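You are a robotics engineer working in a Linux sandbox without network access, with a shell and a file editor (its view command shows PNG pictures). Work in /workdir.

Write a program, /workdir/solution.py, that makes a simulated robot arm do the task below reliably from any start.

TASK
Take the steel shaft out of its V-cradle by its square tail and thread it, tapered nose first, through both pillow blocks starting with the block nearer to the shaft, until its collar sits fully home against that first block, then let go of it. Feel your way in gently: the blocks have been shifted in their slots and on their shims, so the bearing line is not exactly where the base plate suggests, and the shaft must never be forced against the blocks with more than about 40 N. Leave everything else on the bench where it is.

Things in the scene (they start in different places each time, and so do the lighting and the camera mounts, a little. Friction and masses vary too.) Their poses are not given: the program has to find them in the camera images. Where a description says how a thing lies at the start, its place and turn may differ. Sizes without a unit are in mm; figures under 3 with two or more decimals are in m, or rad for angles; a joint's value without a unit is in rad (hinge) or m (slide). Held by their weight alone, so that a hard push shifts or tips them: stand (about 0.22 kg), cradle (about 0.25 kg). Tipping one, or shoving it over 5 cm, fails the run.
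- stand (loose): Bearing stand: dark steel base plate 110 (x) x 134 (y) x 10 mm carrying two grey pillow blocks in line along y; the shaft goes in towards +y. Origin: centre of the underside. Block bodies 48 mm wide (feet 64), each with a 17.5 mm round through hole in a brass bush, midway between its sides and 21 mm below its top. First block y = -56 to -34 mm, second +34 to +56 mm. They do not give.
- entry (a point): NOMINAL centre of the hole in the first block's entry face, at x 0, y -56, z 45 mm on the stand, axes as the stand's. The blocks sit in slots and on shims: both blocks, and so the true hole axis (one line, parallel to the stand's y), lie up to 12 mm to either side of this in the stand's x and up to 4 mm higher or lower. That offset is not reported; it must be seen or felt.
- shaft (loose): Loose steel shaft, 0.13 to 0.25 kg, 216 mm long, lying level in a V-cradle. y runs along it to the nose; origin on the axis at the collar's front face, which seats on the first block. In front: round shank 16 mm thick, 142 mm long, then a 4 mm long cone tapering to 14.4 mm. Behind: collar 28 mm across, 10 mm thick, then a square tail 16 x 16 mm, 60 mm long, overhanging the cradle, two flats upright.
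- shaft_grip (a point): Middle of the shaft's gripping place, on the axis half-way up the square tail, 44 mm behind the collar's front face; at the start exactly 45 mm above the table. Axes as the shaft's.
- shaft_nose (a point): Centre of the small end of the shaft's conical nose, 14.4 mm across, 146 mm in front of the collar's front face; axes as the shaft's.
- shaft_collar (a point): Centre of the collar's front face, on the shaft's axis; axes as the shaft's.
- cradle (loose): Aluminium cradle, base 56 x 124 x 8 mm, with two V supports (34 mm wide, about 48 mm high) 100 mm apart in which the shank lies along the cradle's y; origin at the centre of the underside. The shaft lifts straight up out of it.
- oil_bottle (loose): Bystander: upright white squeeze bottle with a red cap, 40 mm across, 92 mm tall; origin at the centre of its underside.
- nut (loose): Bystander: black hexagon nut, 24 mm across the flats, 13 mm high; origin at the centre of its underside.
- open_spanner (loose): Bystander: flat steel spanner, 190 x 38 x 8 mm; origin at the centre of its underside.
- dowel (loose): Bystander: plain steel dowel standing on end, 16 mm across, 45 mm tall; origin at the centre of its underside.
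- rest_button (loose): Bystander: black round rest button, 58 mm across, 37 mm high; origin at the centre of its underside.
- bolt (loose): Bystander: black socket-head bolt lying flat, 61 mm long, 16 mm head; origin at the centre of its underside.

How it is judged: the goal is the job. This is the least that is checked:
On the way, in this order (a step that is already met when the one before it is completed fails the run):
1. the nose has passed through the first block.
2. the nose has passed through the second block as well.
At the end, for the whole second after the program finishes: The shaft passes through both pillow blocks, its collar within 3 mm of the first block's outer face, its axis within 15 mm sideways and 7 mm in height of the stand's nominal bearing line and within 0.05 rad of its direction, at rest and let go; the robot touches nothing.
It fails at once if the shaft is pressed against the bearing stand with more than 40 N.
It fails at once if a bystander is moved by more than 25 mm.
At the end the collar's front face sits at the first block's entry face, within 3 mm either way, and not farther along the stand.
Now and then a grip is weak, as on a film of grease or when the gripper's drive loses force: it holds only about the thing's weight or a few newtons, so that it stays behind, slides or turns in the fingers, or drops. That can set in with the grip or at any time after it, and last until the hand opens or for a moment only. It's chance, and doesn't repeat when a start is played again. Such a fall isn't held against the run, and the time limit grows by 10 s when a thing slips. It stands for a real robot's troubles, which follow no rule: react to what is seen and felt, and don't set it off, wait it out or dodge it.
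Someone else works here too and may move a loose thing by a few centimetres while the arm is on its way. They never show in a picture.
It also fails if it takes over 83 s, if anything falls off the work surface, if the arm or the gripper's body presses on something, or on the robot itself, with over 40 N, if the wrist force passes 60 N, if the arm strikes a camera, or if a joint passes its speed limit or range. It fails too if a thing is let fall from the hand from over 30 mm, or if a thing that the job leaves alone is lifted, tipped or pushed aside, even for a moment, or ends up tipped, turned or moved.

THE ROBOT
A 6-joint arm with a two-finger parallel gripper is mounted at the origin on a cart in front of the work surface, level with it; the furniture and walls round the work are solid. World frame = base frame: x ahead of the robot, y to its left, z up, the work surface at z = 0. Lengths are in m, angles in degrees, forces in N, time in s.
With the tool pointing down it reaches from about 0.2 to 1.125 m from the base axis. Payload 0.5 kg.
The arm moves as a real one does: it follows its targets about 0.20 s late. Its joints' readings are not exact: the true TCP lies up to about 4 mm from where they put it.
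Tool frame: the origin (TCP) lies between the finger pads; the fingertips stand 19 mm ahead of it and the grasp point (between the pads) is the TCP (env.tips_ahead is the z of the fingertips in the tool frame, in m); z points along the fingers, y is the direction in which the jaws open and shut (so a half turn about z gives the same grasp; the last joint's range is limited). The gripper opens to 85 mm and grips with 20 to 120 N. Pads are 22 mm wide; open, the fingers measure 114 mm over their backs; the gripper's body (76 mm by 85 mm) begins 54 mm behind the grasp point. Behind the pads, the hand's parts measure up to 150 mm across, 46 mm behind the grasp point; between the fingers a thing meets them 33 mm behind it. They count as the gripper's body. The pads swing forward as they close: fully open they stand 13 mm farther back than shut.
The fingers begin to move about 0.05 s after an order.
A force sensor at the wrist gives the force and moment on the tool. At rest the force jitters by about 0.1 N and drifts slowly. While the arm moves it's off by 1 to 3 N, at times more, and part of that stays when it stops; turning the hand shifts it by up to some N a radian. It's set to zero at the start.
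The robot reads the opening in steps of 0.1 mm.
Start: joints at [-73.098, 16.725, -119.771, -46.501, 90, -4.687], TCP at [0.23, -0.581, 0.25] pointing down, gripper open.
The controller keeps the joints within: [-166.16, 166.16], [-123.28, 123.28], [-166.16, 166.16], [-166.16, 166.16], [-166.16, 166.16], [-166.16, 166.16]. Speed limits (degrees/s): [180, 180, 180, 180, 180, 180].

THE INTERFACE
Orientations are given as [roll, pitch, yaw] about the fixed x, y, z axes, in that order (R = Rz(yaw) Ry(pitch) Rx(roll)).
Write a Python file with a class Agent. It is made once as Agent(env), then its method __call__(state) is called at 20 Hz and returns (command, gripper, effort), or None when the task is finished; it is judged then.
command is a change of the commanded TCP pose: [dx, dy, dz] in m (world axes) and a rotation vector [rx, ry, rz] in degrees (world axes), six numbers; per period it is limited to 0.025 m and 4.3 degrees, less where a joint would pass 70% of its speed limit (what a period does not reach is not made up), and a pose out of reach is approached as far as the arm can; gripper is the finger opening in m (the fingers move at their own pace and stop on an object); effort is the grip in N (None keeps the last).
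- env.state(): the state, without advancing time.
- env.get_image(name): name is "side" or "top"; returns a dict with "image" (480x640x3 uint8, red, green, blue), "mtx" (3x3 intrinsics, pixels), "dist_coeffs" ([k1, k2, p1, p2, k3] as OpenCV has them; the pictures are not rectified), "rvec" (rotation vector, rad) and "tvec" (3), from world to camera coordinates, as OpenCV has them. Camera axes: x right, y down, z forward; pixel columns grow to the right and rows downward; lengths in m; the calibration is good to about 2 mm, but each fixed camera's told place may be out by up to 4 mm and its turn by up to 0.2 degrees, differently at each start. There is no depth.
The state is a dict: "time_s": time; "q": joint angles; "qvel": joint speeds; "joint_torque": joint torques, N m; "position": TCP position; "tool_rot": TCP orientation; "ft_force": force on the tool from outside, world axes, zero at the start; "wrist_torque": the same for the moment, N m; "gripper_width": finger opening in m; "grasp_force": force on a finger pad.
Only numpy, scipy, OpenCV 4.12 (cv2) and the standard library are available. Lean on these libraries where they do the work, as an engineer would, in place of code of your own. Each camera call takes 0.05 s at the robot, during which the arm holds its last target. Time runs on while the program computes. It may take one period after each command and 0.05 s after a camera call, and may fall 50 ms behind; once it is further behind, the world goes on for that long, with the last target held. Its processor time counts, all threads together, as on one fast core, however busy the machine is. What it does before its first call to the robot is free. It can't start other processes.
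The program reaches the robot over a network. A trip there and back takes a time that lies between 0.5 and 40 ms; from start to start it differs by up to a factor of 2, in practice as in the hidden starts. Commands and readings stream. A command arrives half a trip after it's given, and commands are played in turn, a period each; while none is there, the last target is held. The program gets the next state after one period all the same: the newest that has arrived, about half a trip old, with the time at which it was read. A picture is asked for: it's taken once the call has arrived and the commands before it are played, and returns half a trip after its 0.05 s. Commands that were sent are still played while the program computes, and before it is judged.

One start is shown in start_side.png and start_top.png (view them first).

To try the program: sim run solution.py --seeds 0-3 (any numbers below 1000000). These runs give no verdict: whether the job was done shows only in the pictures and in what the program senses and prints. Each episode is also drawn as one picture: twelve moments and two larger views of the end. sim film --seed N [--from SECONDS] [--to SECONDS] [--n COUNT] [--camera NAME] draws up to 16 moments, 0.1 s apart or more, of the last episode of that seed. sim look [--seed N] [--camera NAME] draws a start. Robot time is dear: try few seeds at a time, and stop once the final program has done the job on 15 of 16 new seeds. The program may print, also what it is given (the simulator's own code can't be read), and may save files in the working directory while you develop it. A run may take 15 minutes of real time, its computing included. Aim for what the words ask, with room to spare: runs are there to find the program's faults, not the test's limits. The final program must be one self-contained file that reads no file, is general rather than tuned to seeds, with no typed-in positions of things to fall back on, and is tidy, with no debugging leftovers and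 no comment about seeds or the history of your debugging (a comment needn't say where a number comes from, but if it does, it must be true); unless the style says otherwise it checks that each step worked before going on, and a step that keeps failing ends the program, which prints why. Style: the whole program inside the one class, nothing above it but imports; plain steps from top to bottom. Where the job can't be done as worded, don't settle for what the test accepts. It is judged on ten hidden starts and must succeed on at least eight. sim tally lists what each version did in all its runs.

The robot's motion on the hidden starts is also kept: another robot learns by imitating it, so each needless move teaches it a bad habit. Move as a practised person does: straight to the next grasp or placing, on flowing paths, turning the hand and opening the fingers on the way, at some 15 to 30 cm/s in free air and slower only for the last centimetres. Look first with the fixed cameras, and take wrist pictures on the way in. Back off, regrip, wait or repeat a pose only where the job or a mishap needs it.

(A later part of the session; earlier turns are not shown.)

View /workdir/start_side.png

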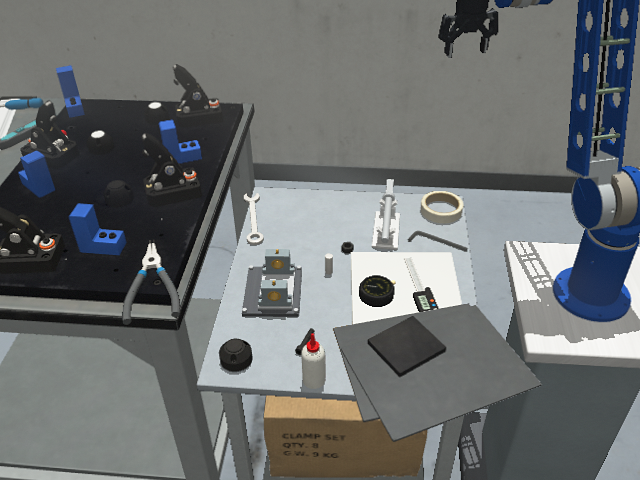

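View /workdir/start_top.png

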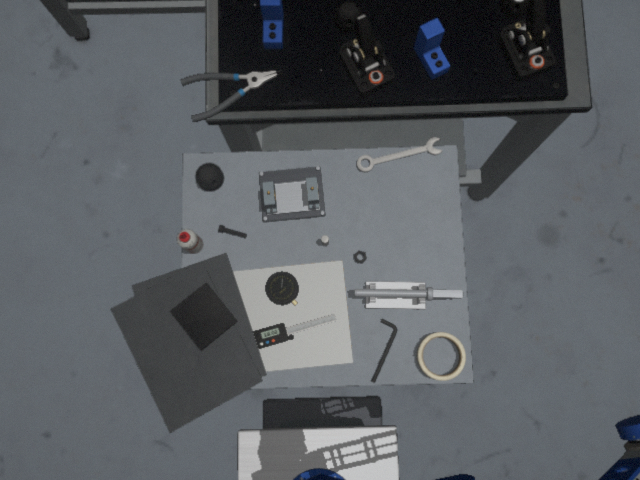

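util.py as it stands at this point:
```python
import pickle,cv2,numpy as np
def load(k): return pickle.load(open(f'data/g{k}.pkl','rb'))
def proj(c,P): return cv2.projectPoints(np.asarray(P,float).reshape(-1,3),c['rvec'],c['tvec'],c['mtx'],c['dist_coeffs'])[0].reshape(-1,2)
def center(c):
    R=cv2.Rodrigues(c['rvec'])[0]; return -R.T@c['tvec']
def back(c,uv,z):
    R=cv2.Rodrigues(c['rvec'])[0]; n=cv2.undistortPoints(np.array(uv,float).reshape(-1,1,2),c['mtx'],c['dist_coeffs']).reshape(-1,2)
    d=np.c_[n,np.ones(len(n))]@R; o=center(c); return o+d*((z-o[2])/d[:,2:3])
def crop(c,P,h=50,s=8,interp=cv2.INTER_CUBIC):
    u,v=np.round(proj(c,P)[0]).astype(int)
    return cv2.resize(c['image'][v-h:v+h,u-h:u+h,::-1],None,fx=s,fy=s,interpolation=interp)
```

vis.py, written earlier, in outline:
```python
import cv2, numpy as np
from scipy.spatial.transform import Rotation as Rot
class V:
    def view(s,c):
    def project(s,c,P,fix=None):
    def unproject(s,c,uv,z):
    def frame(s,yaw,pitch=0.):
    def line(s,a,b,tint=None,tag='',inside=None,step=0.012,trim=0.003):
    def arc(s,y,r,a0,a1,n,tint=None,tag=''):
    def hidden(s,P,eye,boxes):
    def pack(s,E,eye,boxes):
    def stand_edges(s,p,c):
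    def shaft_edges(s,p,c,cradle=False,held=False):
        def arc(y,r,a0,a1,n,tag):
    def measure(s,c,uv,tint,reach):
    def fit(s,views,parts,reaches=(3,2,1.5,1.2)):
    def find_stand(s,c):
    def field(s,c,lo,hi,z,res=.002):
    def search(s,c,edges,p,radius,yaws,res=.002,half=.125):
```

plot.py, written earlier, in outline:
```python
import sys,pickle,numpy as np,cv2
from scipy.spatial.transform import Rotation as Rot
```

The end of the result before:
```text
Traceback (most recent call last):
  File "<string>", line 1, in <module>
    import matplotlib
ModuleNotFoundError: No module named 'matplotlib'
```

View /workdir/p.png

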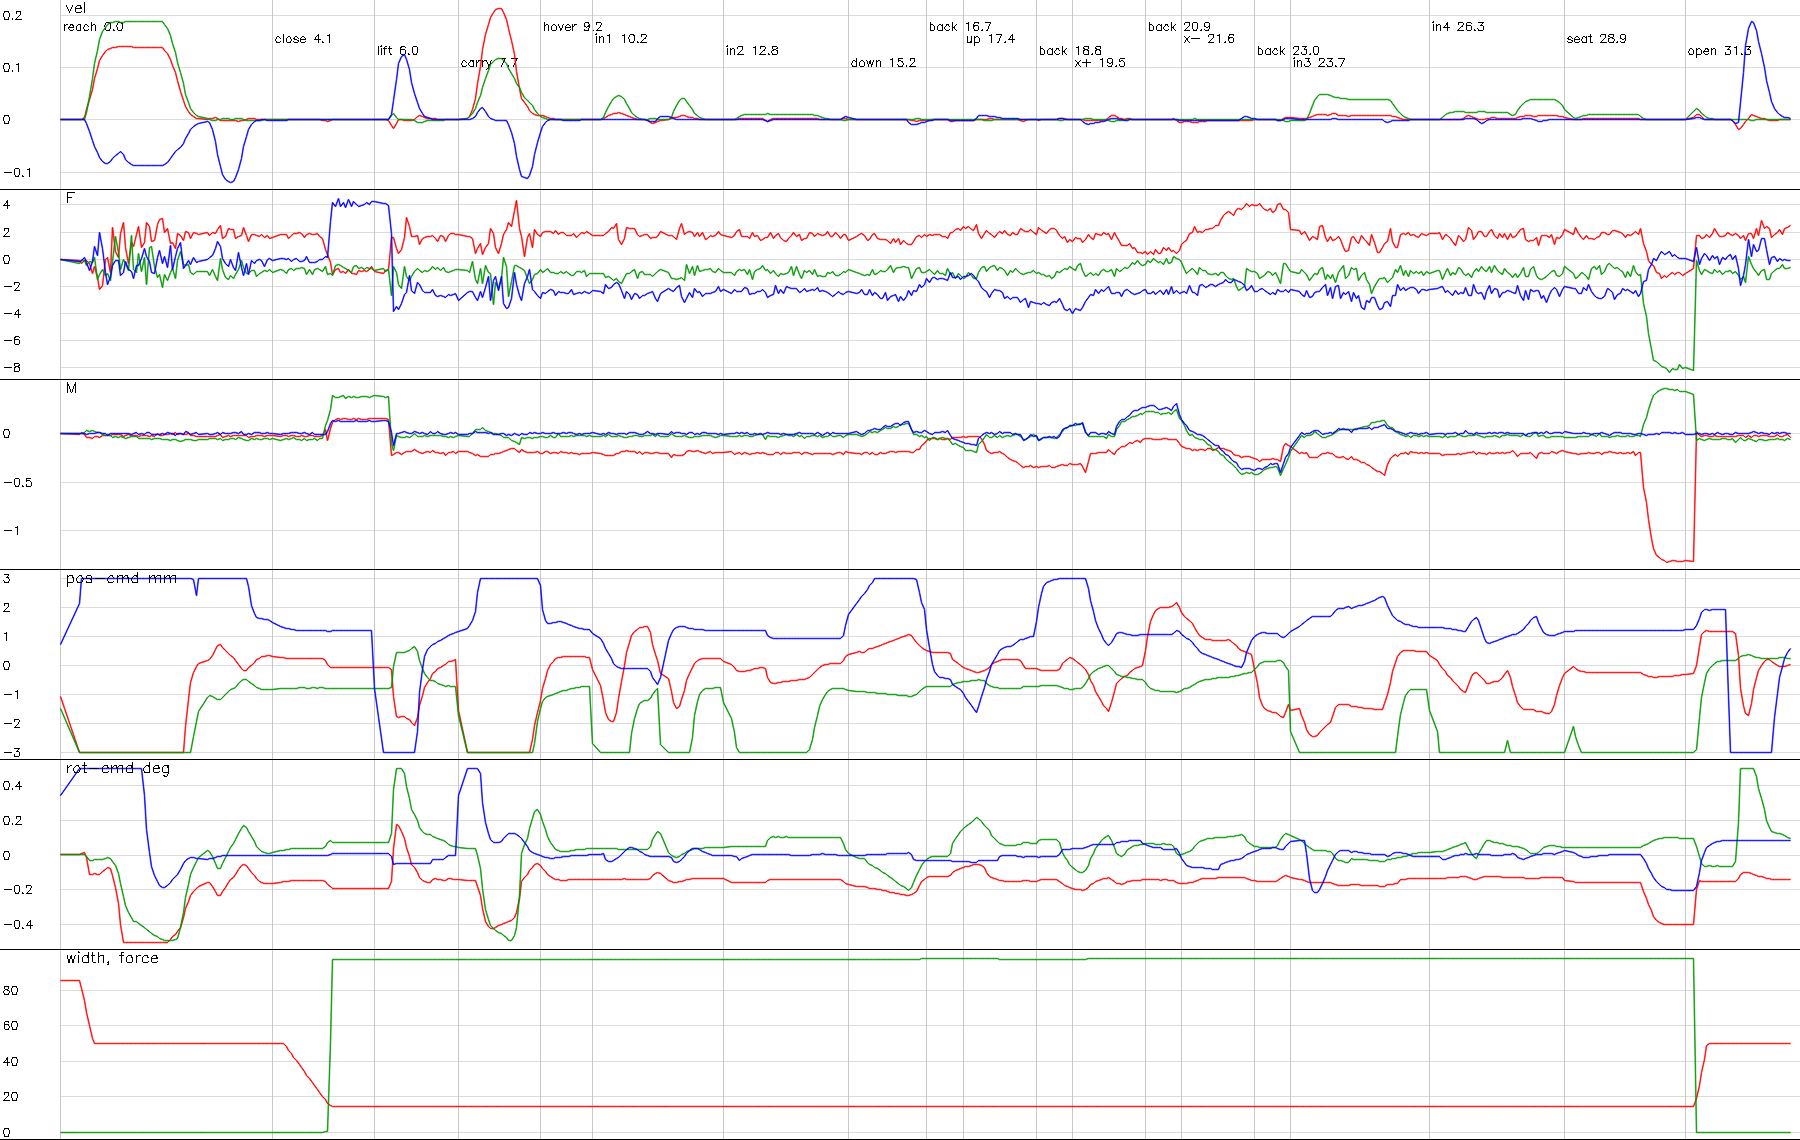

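```bash
cd /workdir; cat > sheet.py <<'E'
import sys
from util import *
log,pics,notes=pickle.load(open(sys.argv[1],'rb')); tags=sys.argv[2].split(',')
from scipy.spatial.transform import Rotation as Rot
r=[]
for tag,c,st in pics:
    if tag in tags:
        P=st['position']+Rot.from_euler('xyz',st['tool_rot'],degrees=True).apply([-.1,0,0]); P[2]=.05
        r.append(np.vstack([crop(c[0],P,80,3),crop(c[1],P,60,4)]))
cv2.imwrite('z.png',np.hstack(r))
E
python3 sheet.py logs/e_1622651834.pkl hover,closed,pre,pre3; cp z.png z0.png; python3 sheet.py logs/e_1622651834.pkl lifted,mid,seated,end; python3 plot.py logs/e_1622651834.pkl 9 24
```

View /workdir/z0.png

View /workdir/z.png

View /workdir/p.png

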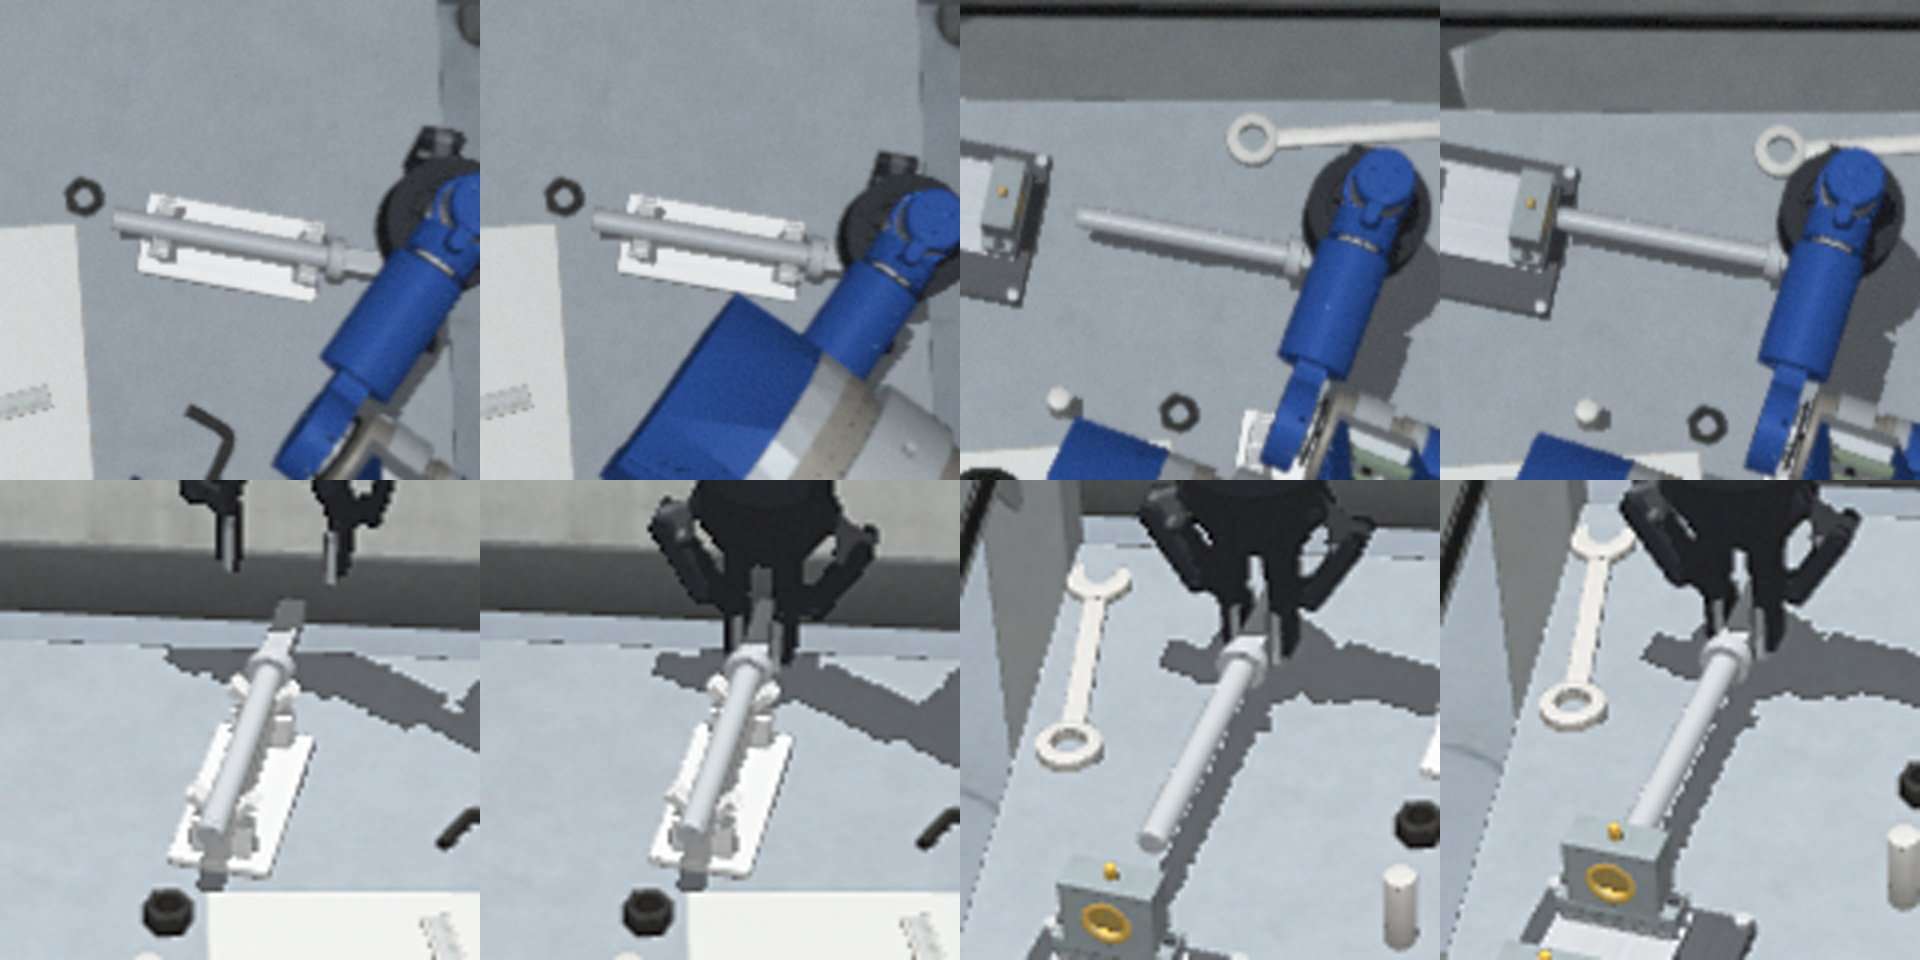

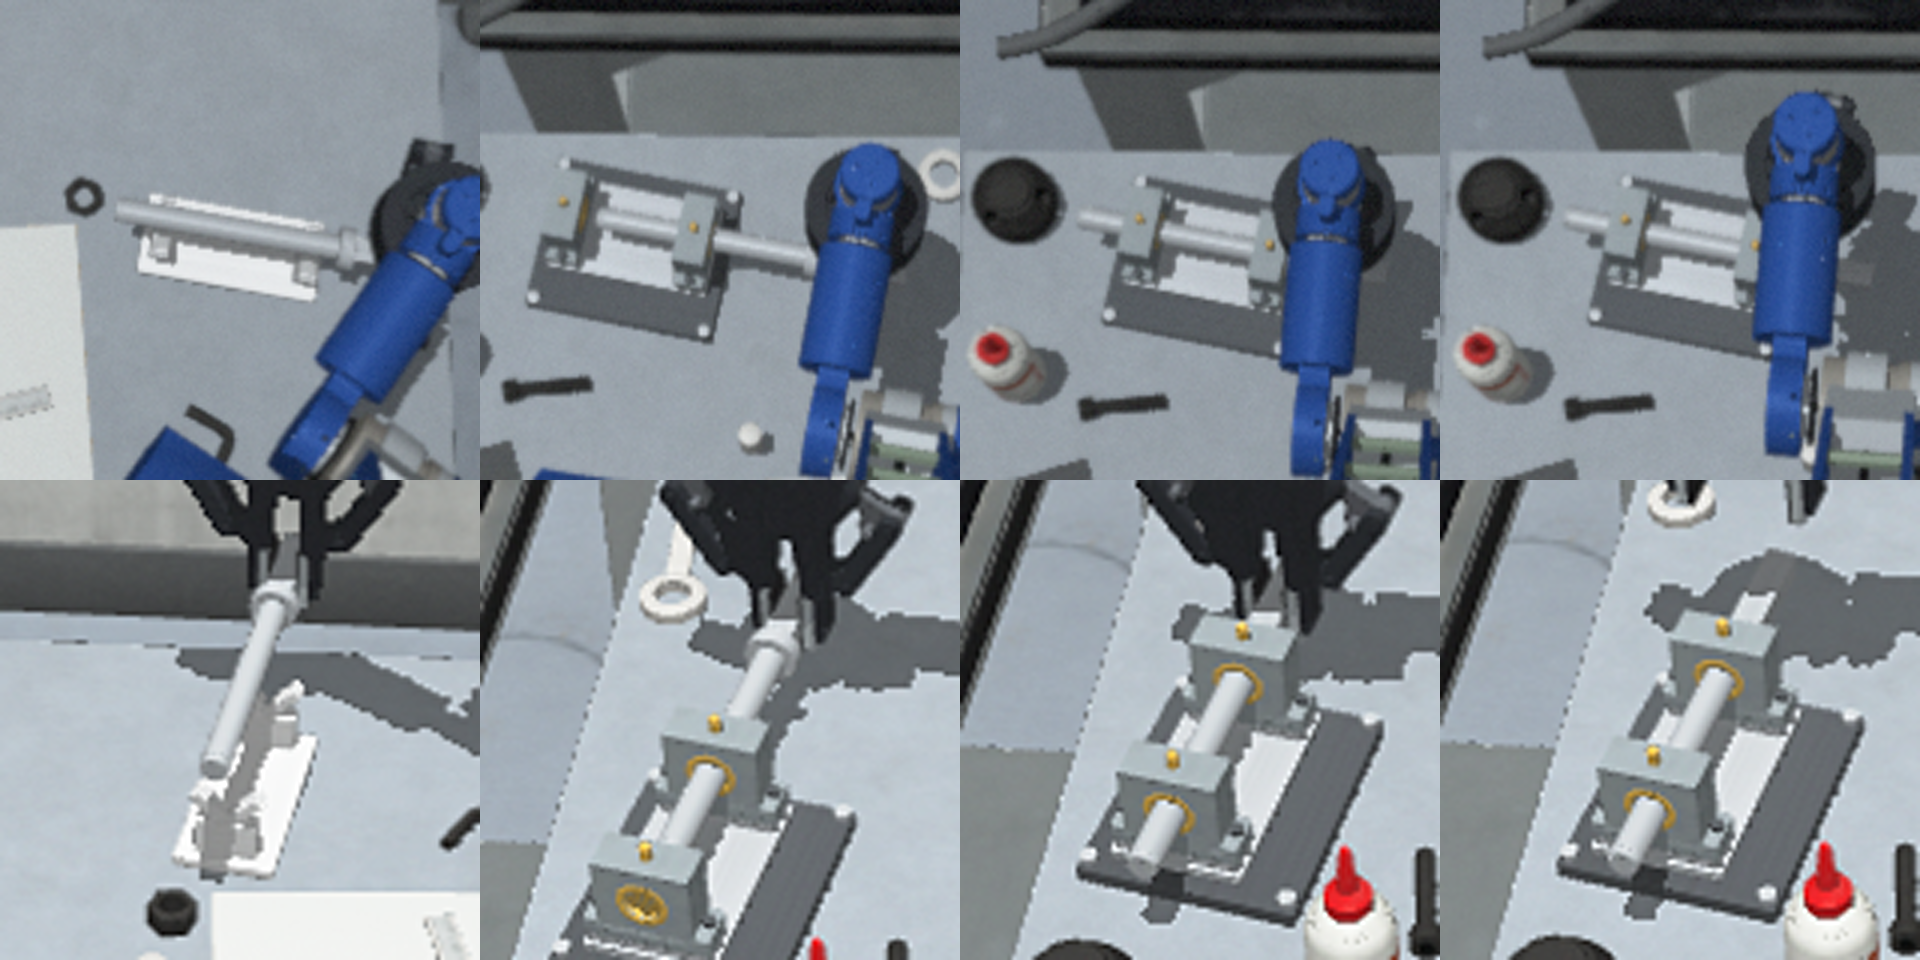

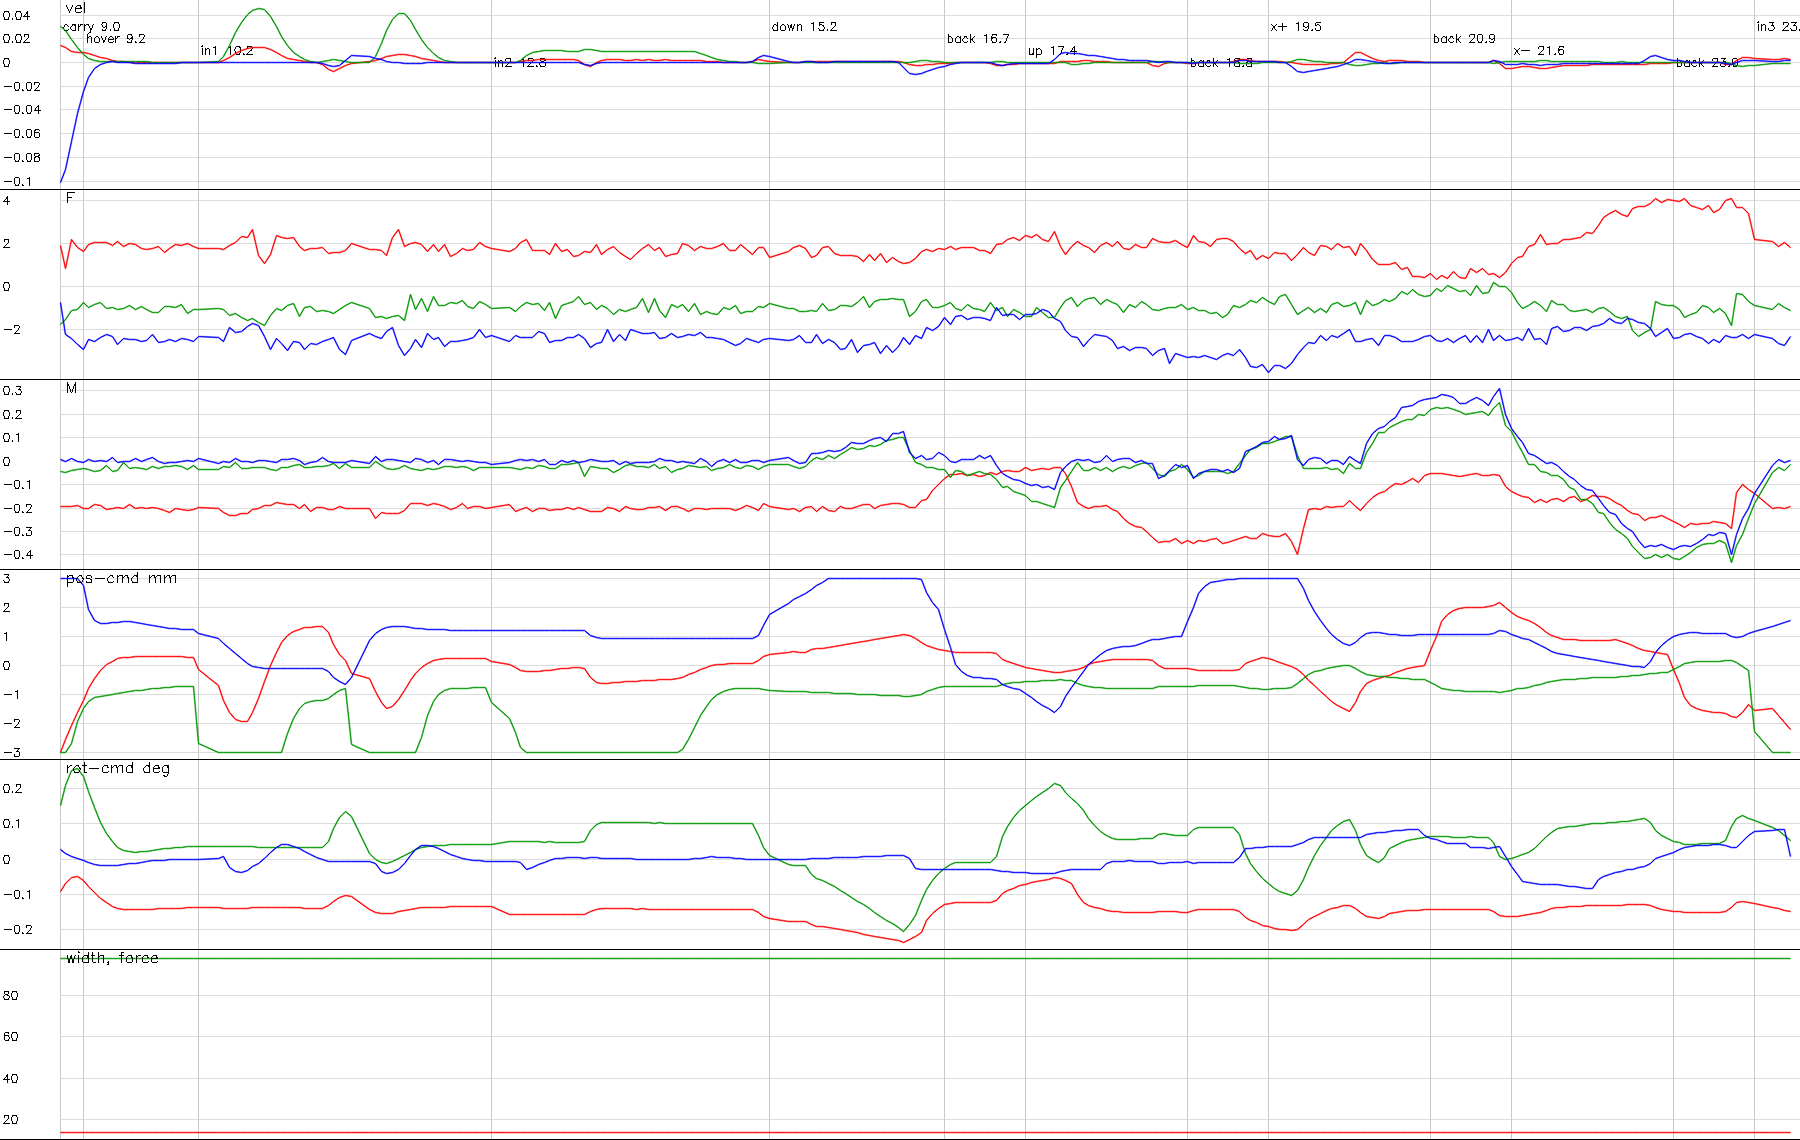

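```bash
cd /workdir; cat > t4.py <<'E'
from util import *
from vis import *
from plot import plot
np.set_printoptions(suppress=True,linewidth=200,precision=2)
s=V(); log,pics,notes=pickle.load(open('logs/e_1622651834.pkl','rb')); x=notes['x']; y=notes['y']
P=lambda st:(st['position'],Rot.from_euler('xyz',st['tool_rot'],degrees=True))
g,R0=P(notes['grasp']); hand=R0.inv().apply(x[5:8]-g); ax=R0.inv().apply(s.frame(x[8])[:,1]); ax[1]=0
print(notes['grasp']['gripper_width'])
F=s.frame(x[3]); sg=np.array([.02,.02,.003,.1,.01]); H=lambda p,c:s.shaft_edges(p,c,held=True); ims=[]
for tag,c,st in pics:
    top,side=map(s.view,c); top['fix'],side['fix']=x[10:16],x[16:]
    z=s.fit([top,side],[(s.stand_edges,x[:5],sg)])[0]; print(tag,(z[:3]-x[:3])@F*1e3,np.degrees(z[3]-x[3]))
    if tag in('lifted','pre','pre2','pre3'):
        p,R=P(st); a=R.apply(ax); q=np.r_[p+R.apply(hand),np.arctan2(-a[0],a[1]),np.arcsin(a[2])]
        for sig in ([.01,.01,.001,.003,.003],[.01,.01,.01,.02,.02]):
            z,r,w,tags,cov=s.fit([top,side],[(s.stand_edges,x[:5],sg),(H,q,np.array(sig))])
            n=lambda q:q[:3]+.146*s.frame(q[3],q[4])[:,1]
            print('   nose cam-rob',((n(z[5:10])-z[:3])-(n(q)-x[:3]))@F*1e3,np.degrees(z[8:10]-q[3:]))
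        top['fix'],side['fix']=z[10:16],z[16:]
        ims.append(np.vstack([draw(s,c,[(H,z[5:10])],z[5:8]+[0,.07,0],48,5) for c in (top,side)]))
cv2.imwrite('z.png',np.hstack(ims))
L=[l for l in log if 9<l[1]['time_s']<32]; t=np.array([l[1]['time_s'] for l in L])
N=np.array([(lambda p,R:(p+R.apply(hand+.146*ax)-x[:3])@F)(*P(l[1])) for l in L])*1e3
g=lambda k:np.array([l[1][k] for l in L]); M=g('wrist_torque')@F; f=g('ft_force')@F; M-=M[15:25].mean(0); f-=f[15:25].mean(0)
marks=[(t[i],L[i][0]) for i in range(len(L)) if i==0 or L[i][0]!=L[i-1][0]]
plot(t,[('nose x,z',N[:,[0,2]].clip(-5,5)),('y',N[:,1]),('M',M.clip(-.5,.5)),('F',f.clip(-3,3)),('qvel2-5',g('qvel')[:,1:5].clip(-1,1)),('tau23',g('joint_torque')[:,1:3]-g('joint_torque')[0,1:3])],marks,'p.png')
E
python3 t4.py
```

View /workdir/p.png

View /workdir/z.png

```text
0.014161
start [-0.55  2.18 -0.53] 0.014173296124301918
hover [-0.72  2.23 -0.56] 0.03861611897219468
down [-0.63  2.1  -0.51] 0.07818569176798924
closed [-0.64  2.04 -0.51] 0.05838736832859109
lifted [-0.79  2.06 -0.53] 0.02214867999540431
   nose cam-rob [ 1.08 -0.53 -0.43] [-0.03 -0.01]
   nose cam-rob [ 1.5  -1.32 -1.93] [0.14 0.37]
pre [-1.04  1.99 -0.55] 0.03633642868392305
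   nose cam-rob [ 1.74  0.35 -0.12] [ 0.06 -0.02]
   nose cam-rob [ 1.62  0.11 -0.57] [0.27 0.09]
pre2 [-1.08  1.94 -0.53] 0.03988585814110364
   nose cam-rob [ 0.62  0.68 -1.14] [ 0.05 -0.04]
   nose cam-rob [ 0.7  -0.88 -7.27] [ 0.54 -1.23]
pre3 [-1.14  2.02 -0.58] 0.07894461178626126
   nose cam-rob [ 1.13 -0.08 -1.33] [ 0.08 -0.05]
   nose cam-rob [-0.33 -0.57 -5.75] [ 1.07 -1.27]
in [-1.3   2.17 -0.56] 0.03432700752513085
probed [-1.19  2.11 -0.55] -0.0005996460138880198
mid [-1.26  2.26 -0.55] 0.0923344786970151
late [-1.07  1.94 -0.51] 0.029589329541087103
seated [-0.81  2.44 -0.62] 0.03810160812035801
end [-1.33  2.28 -0.73] 0.06924629628073647
```

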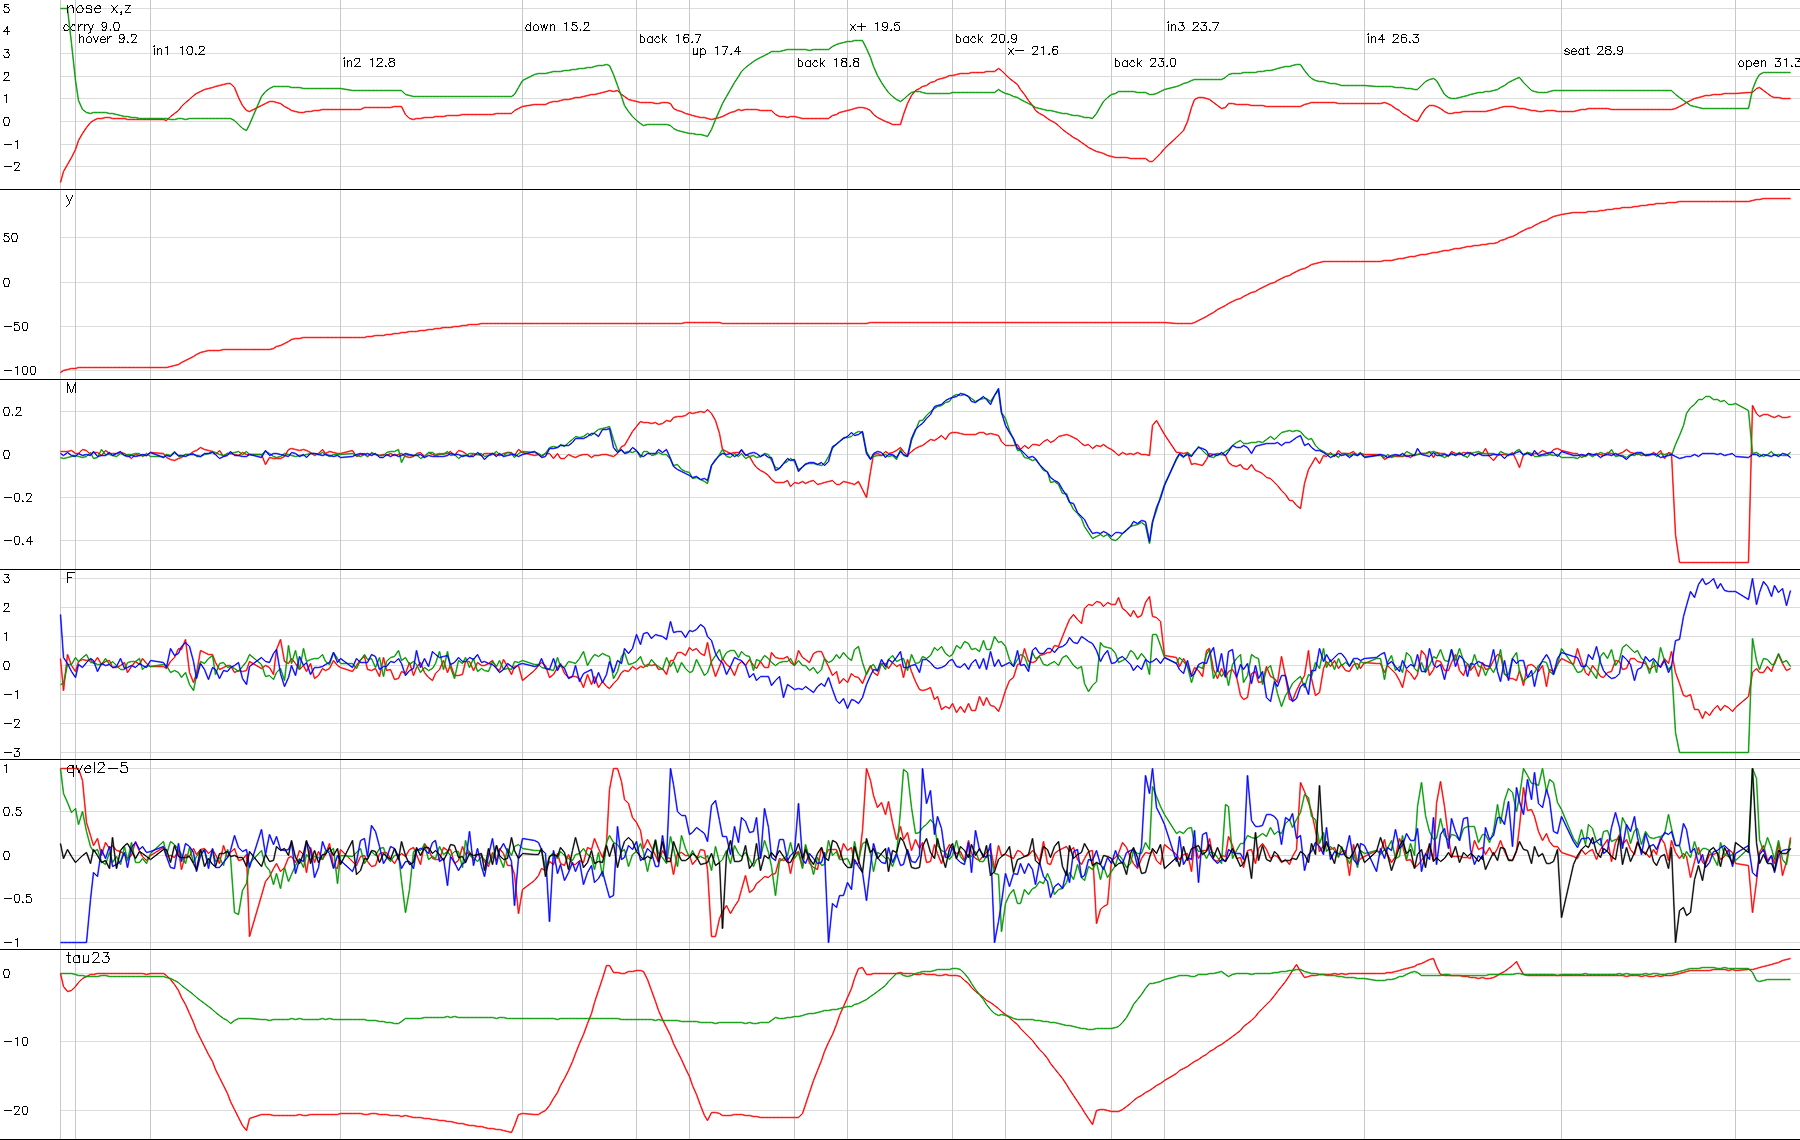

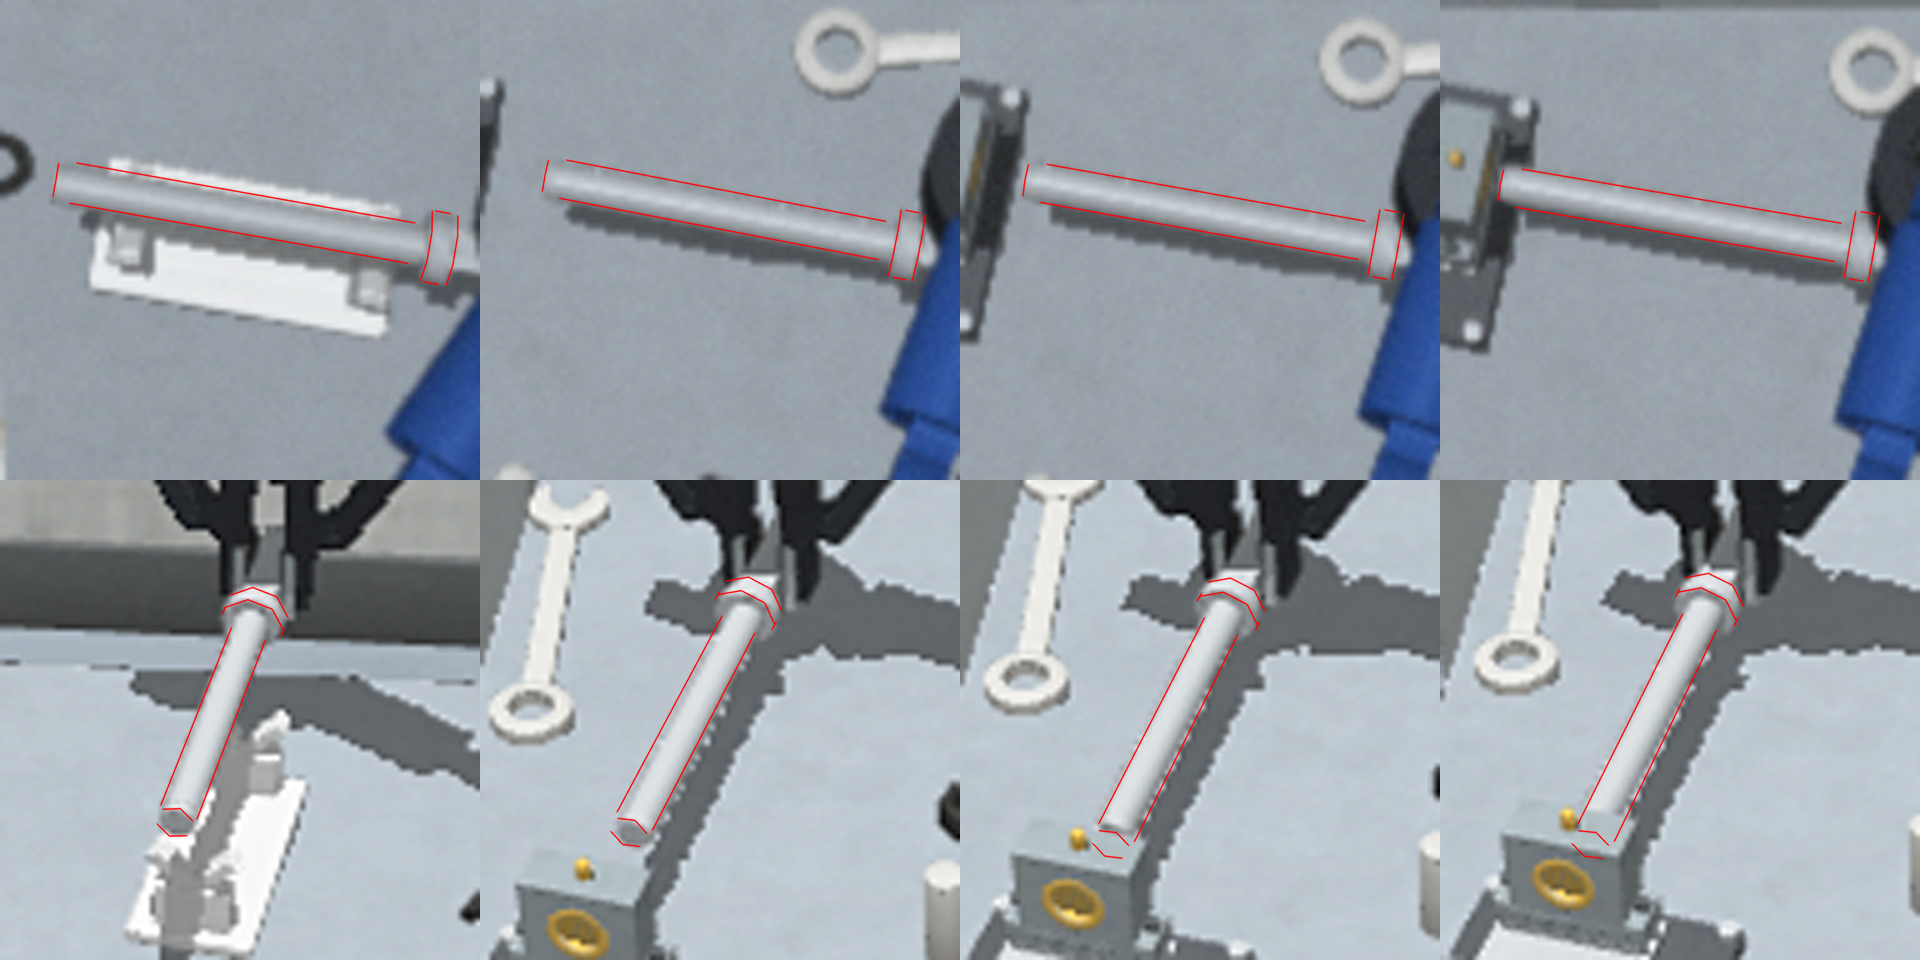

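```bash
cd /workdir; cat > t5.py <<'E'
from util import *
from vis import *
from plot import plot
s=V(); log,pics,notes=pickle.load(open('logs/e_1622651834.pkl','rb')); x=notes['x']
P=lambda st:(st['position'],Rot.from_euler('xyz',st['tool_rot'],degrees=True))
g,R0=P(notes['grasp']); hand=R0.inv().apply(x[5:8]-g); ax=R0.inv().apply(s.frame(x[8])[:,1]); ax[1]=0
rows=[];ims=[]; t=np.arange(-16,16.1,.25)
for tag,c,st in pics:
    if tag not in('pre','pre2'): continue
    top,side=map(s.view,c); top['fix'],side['fix']=x[10:16],x[16:]
    p,R=P(st); a=R.apply(ax); q=np.r_[p+R.apply(hand)-[.00045,0,.0003],np.arctan2(-a[0],a[1]),np.arcsin(a[2])-.007]
    for c in (top,side):
        F=s.frame(q[3],q[4]); eye=(c['eye']-q[:3])@F; an=np.arctan2(eye[2],eye[0]); sd=np.array([np.sin(an),0,-np.cos(an)])
        W=(t[:,None,None]*1e-3*sd+np.linspace(.03,.135,100)[None,:,None]*[0,1,0])@F.T+q[:3]
        pr=cv2.remap(c['rgb'],s.project(c,W).astype(np.float32),None,cv2.INTER_CUBIC).mean(1)
        rows+=[(tag,pr)]
        if tag=='pre': rows+=[('chroma',(pr[:,2]-pr[:,0])/pr.sum(1))]
    if tag=='pre':
        ims=[draw(s,side,[(lambda p,c:s.shaft_edges(p,c,held=True),q)],q[:3]+F[:,1]*.146,16,24),crop(side,q[:3]+F[:,1]*.146,16,24,0),crop(side,q[:3]+[0,-.03,.01],32,12,0)]
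cv2.imwrite('z.png',np.hstack(ims))
plot(t,rows,[(-8,''),(0,''),(8,'')],'p.png',W=900)
E
python3 t5.py
```

View /workdir/p.png

View /workdir/z.png

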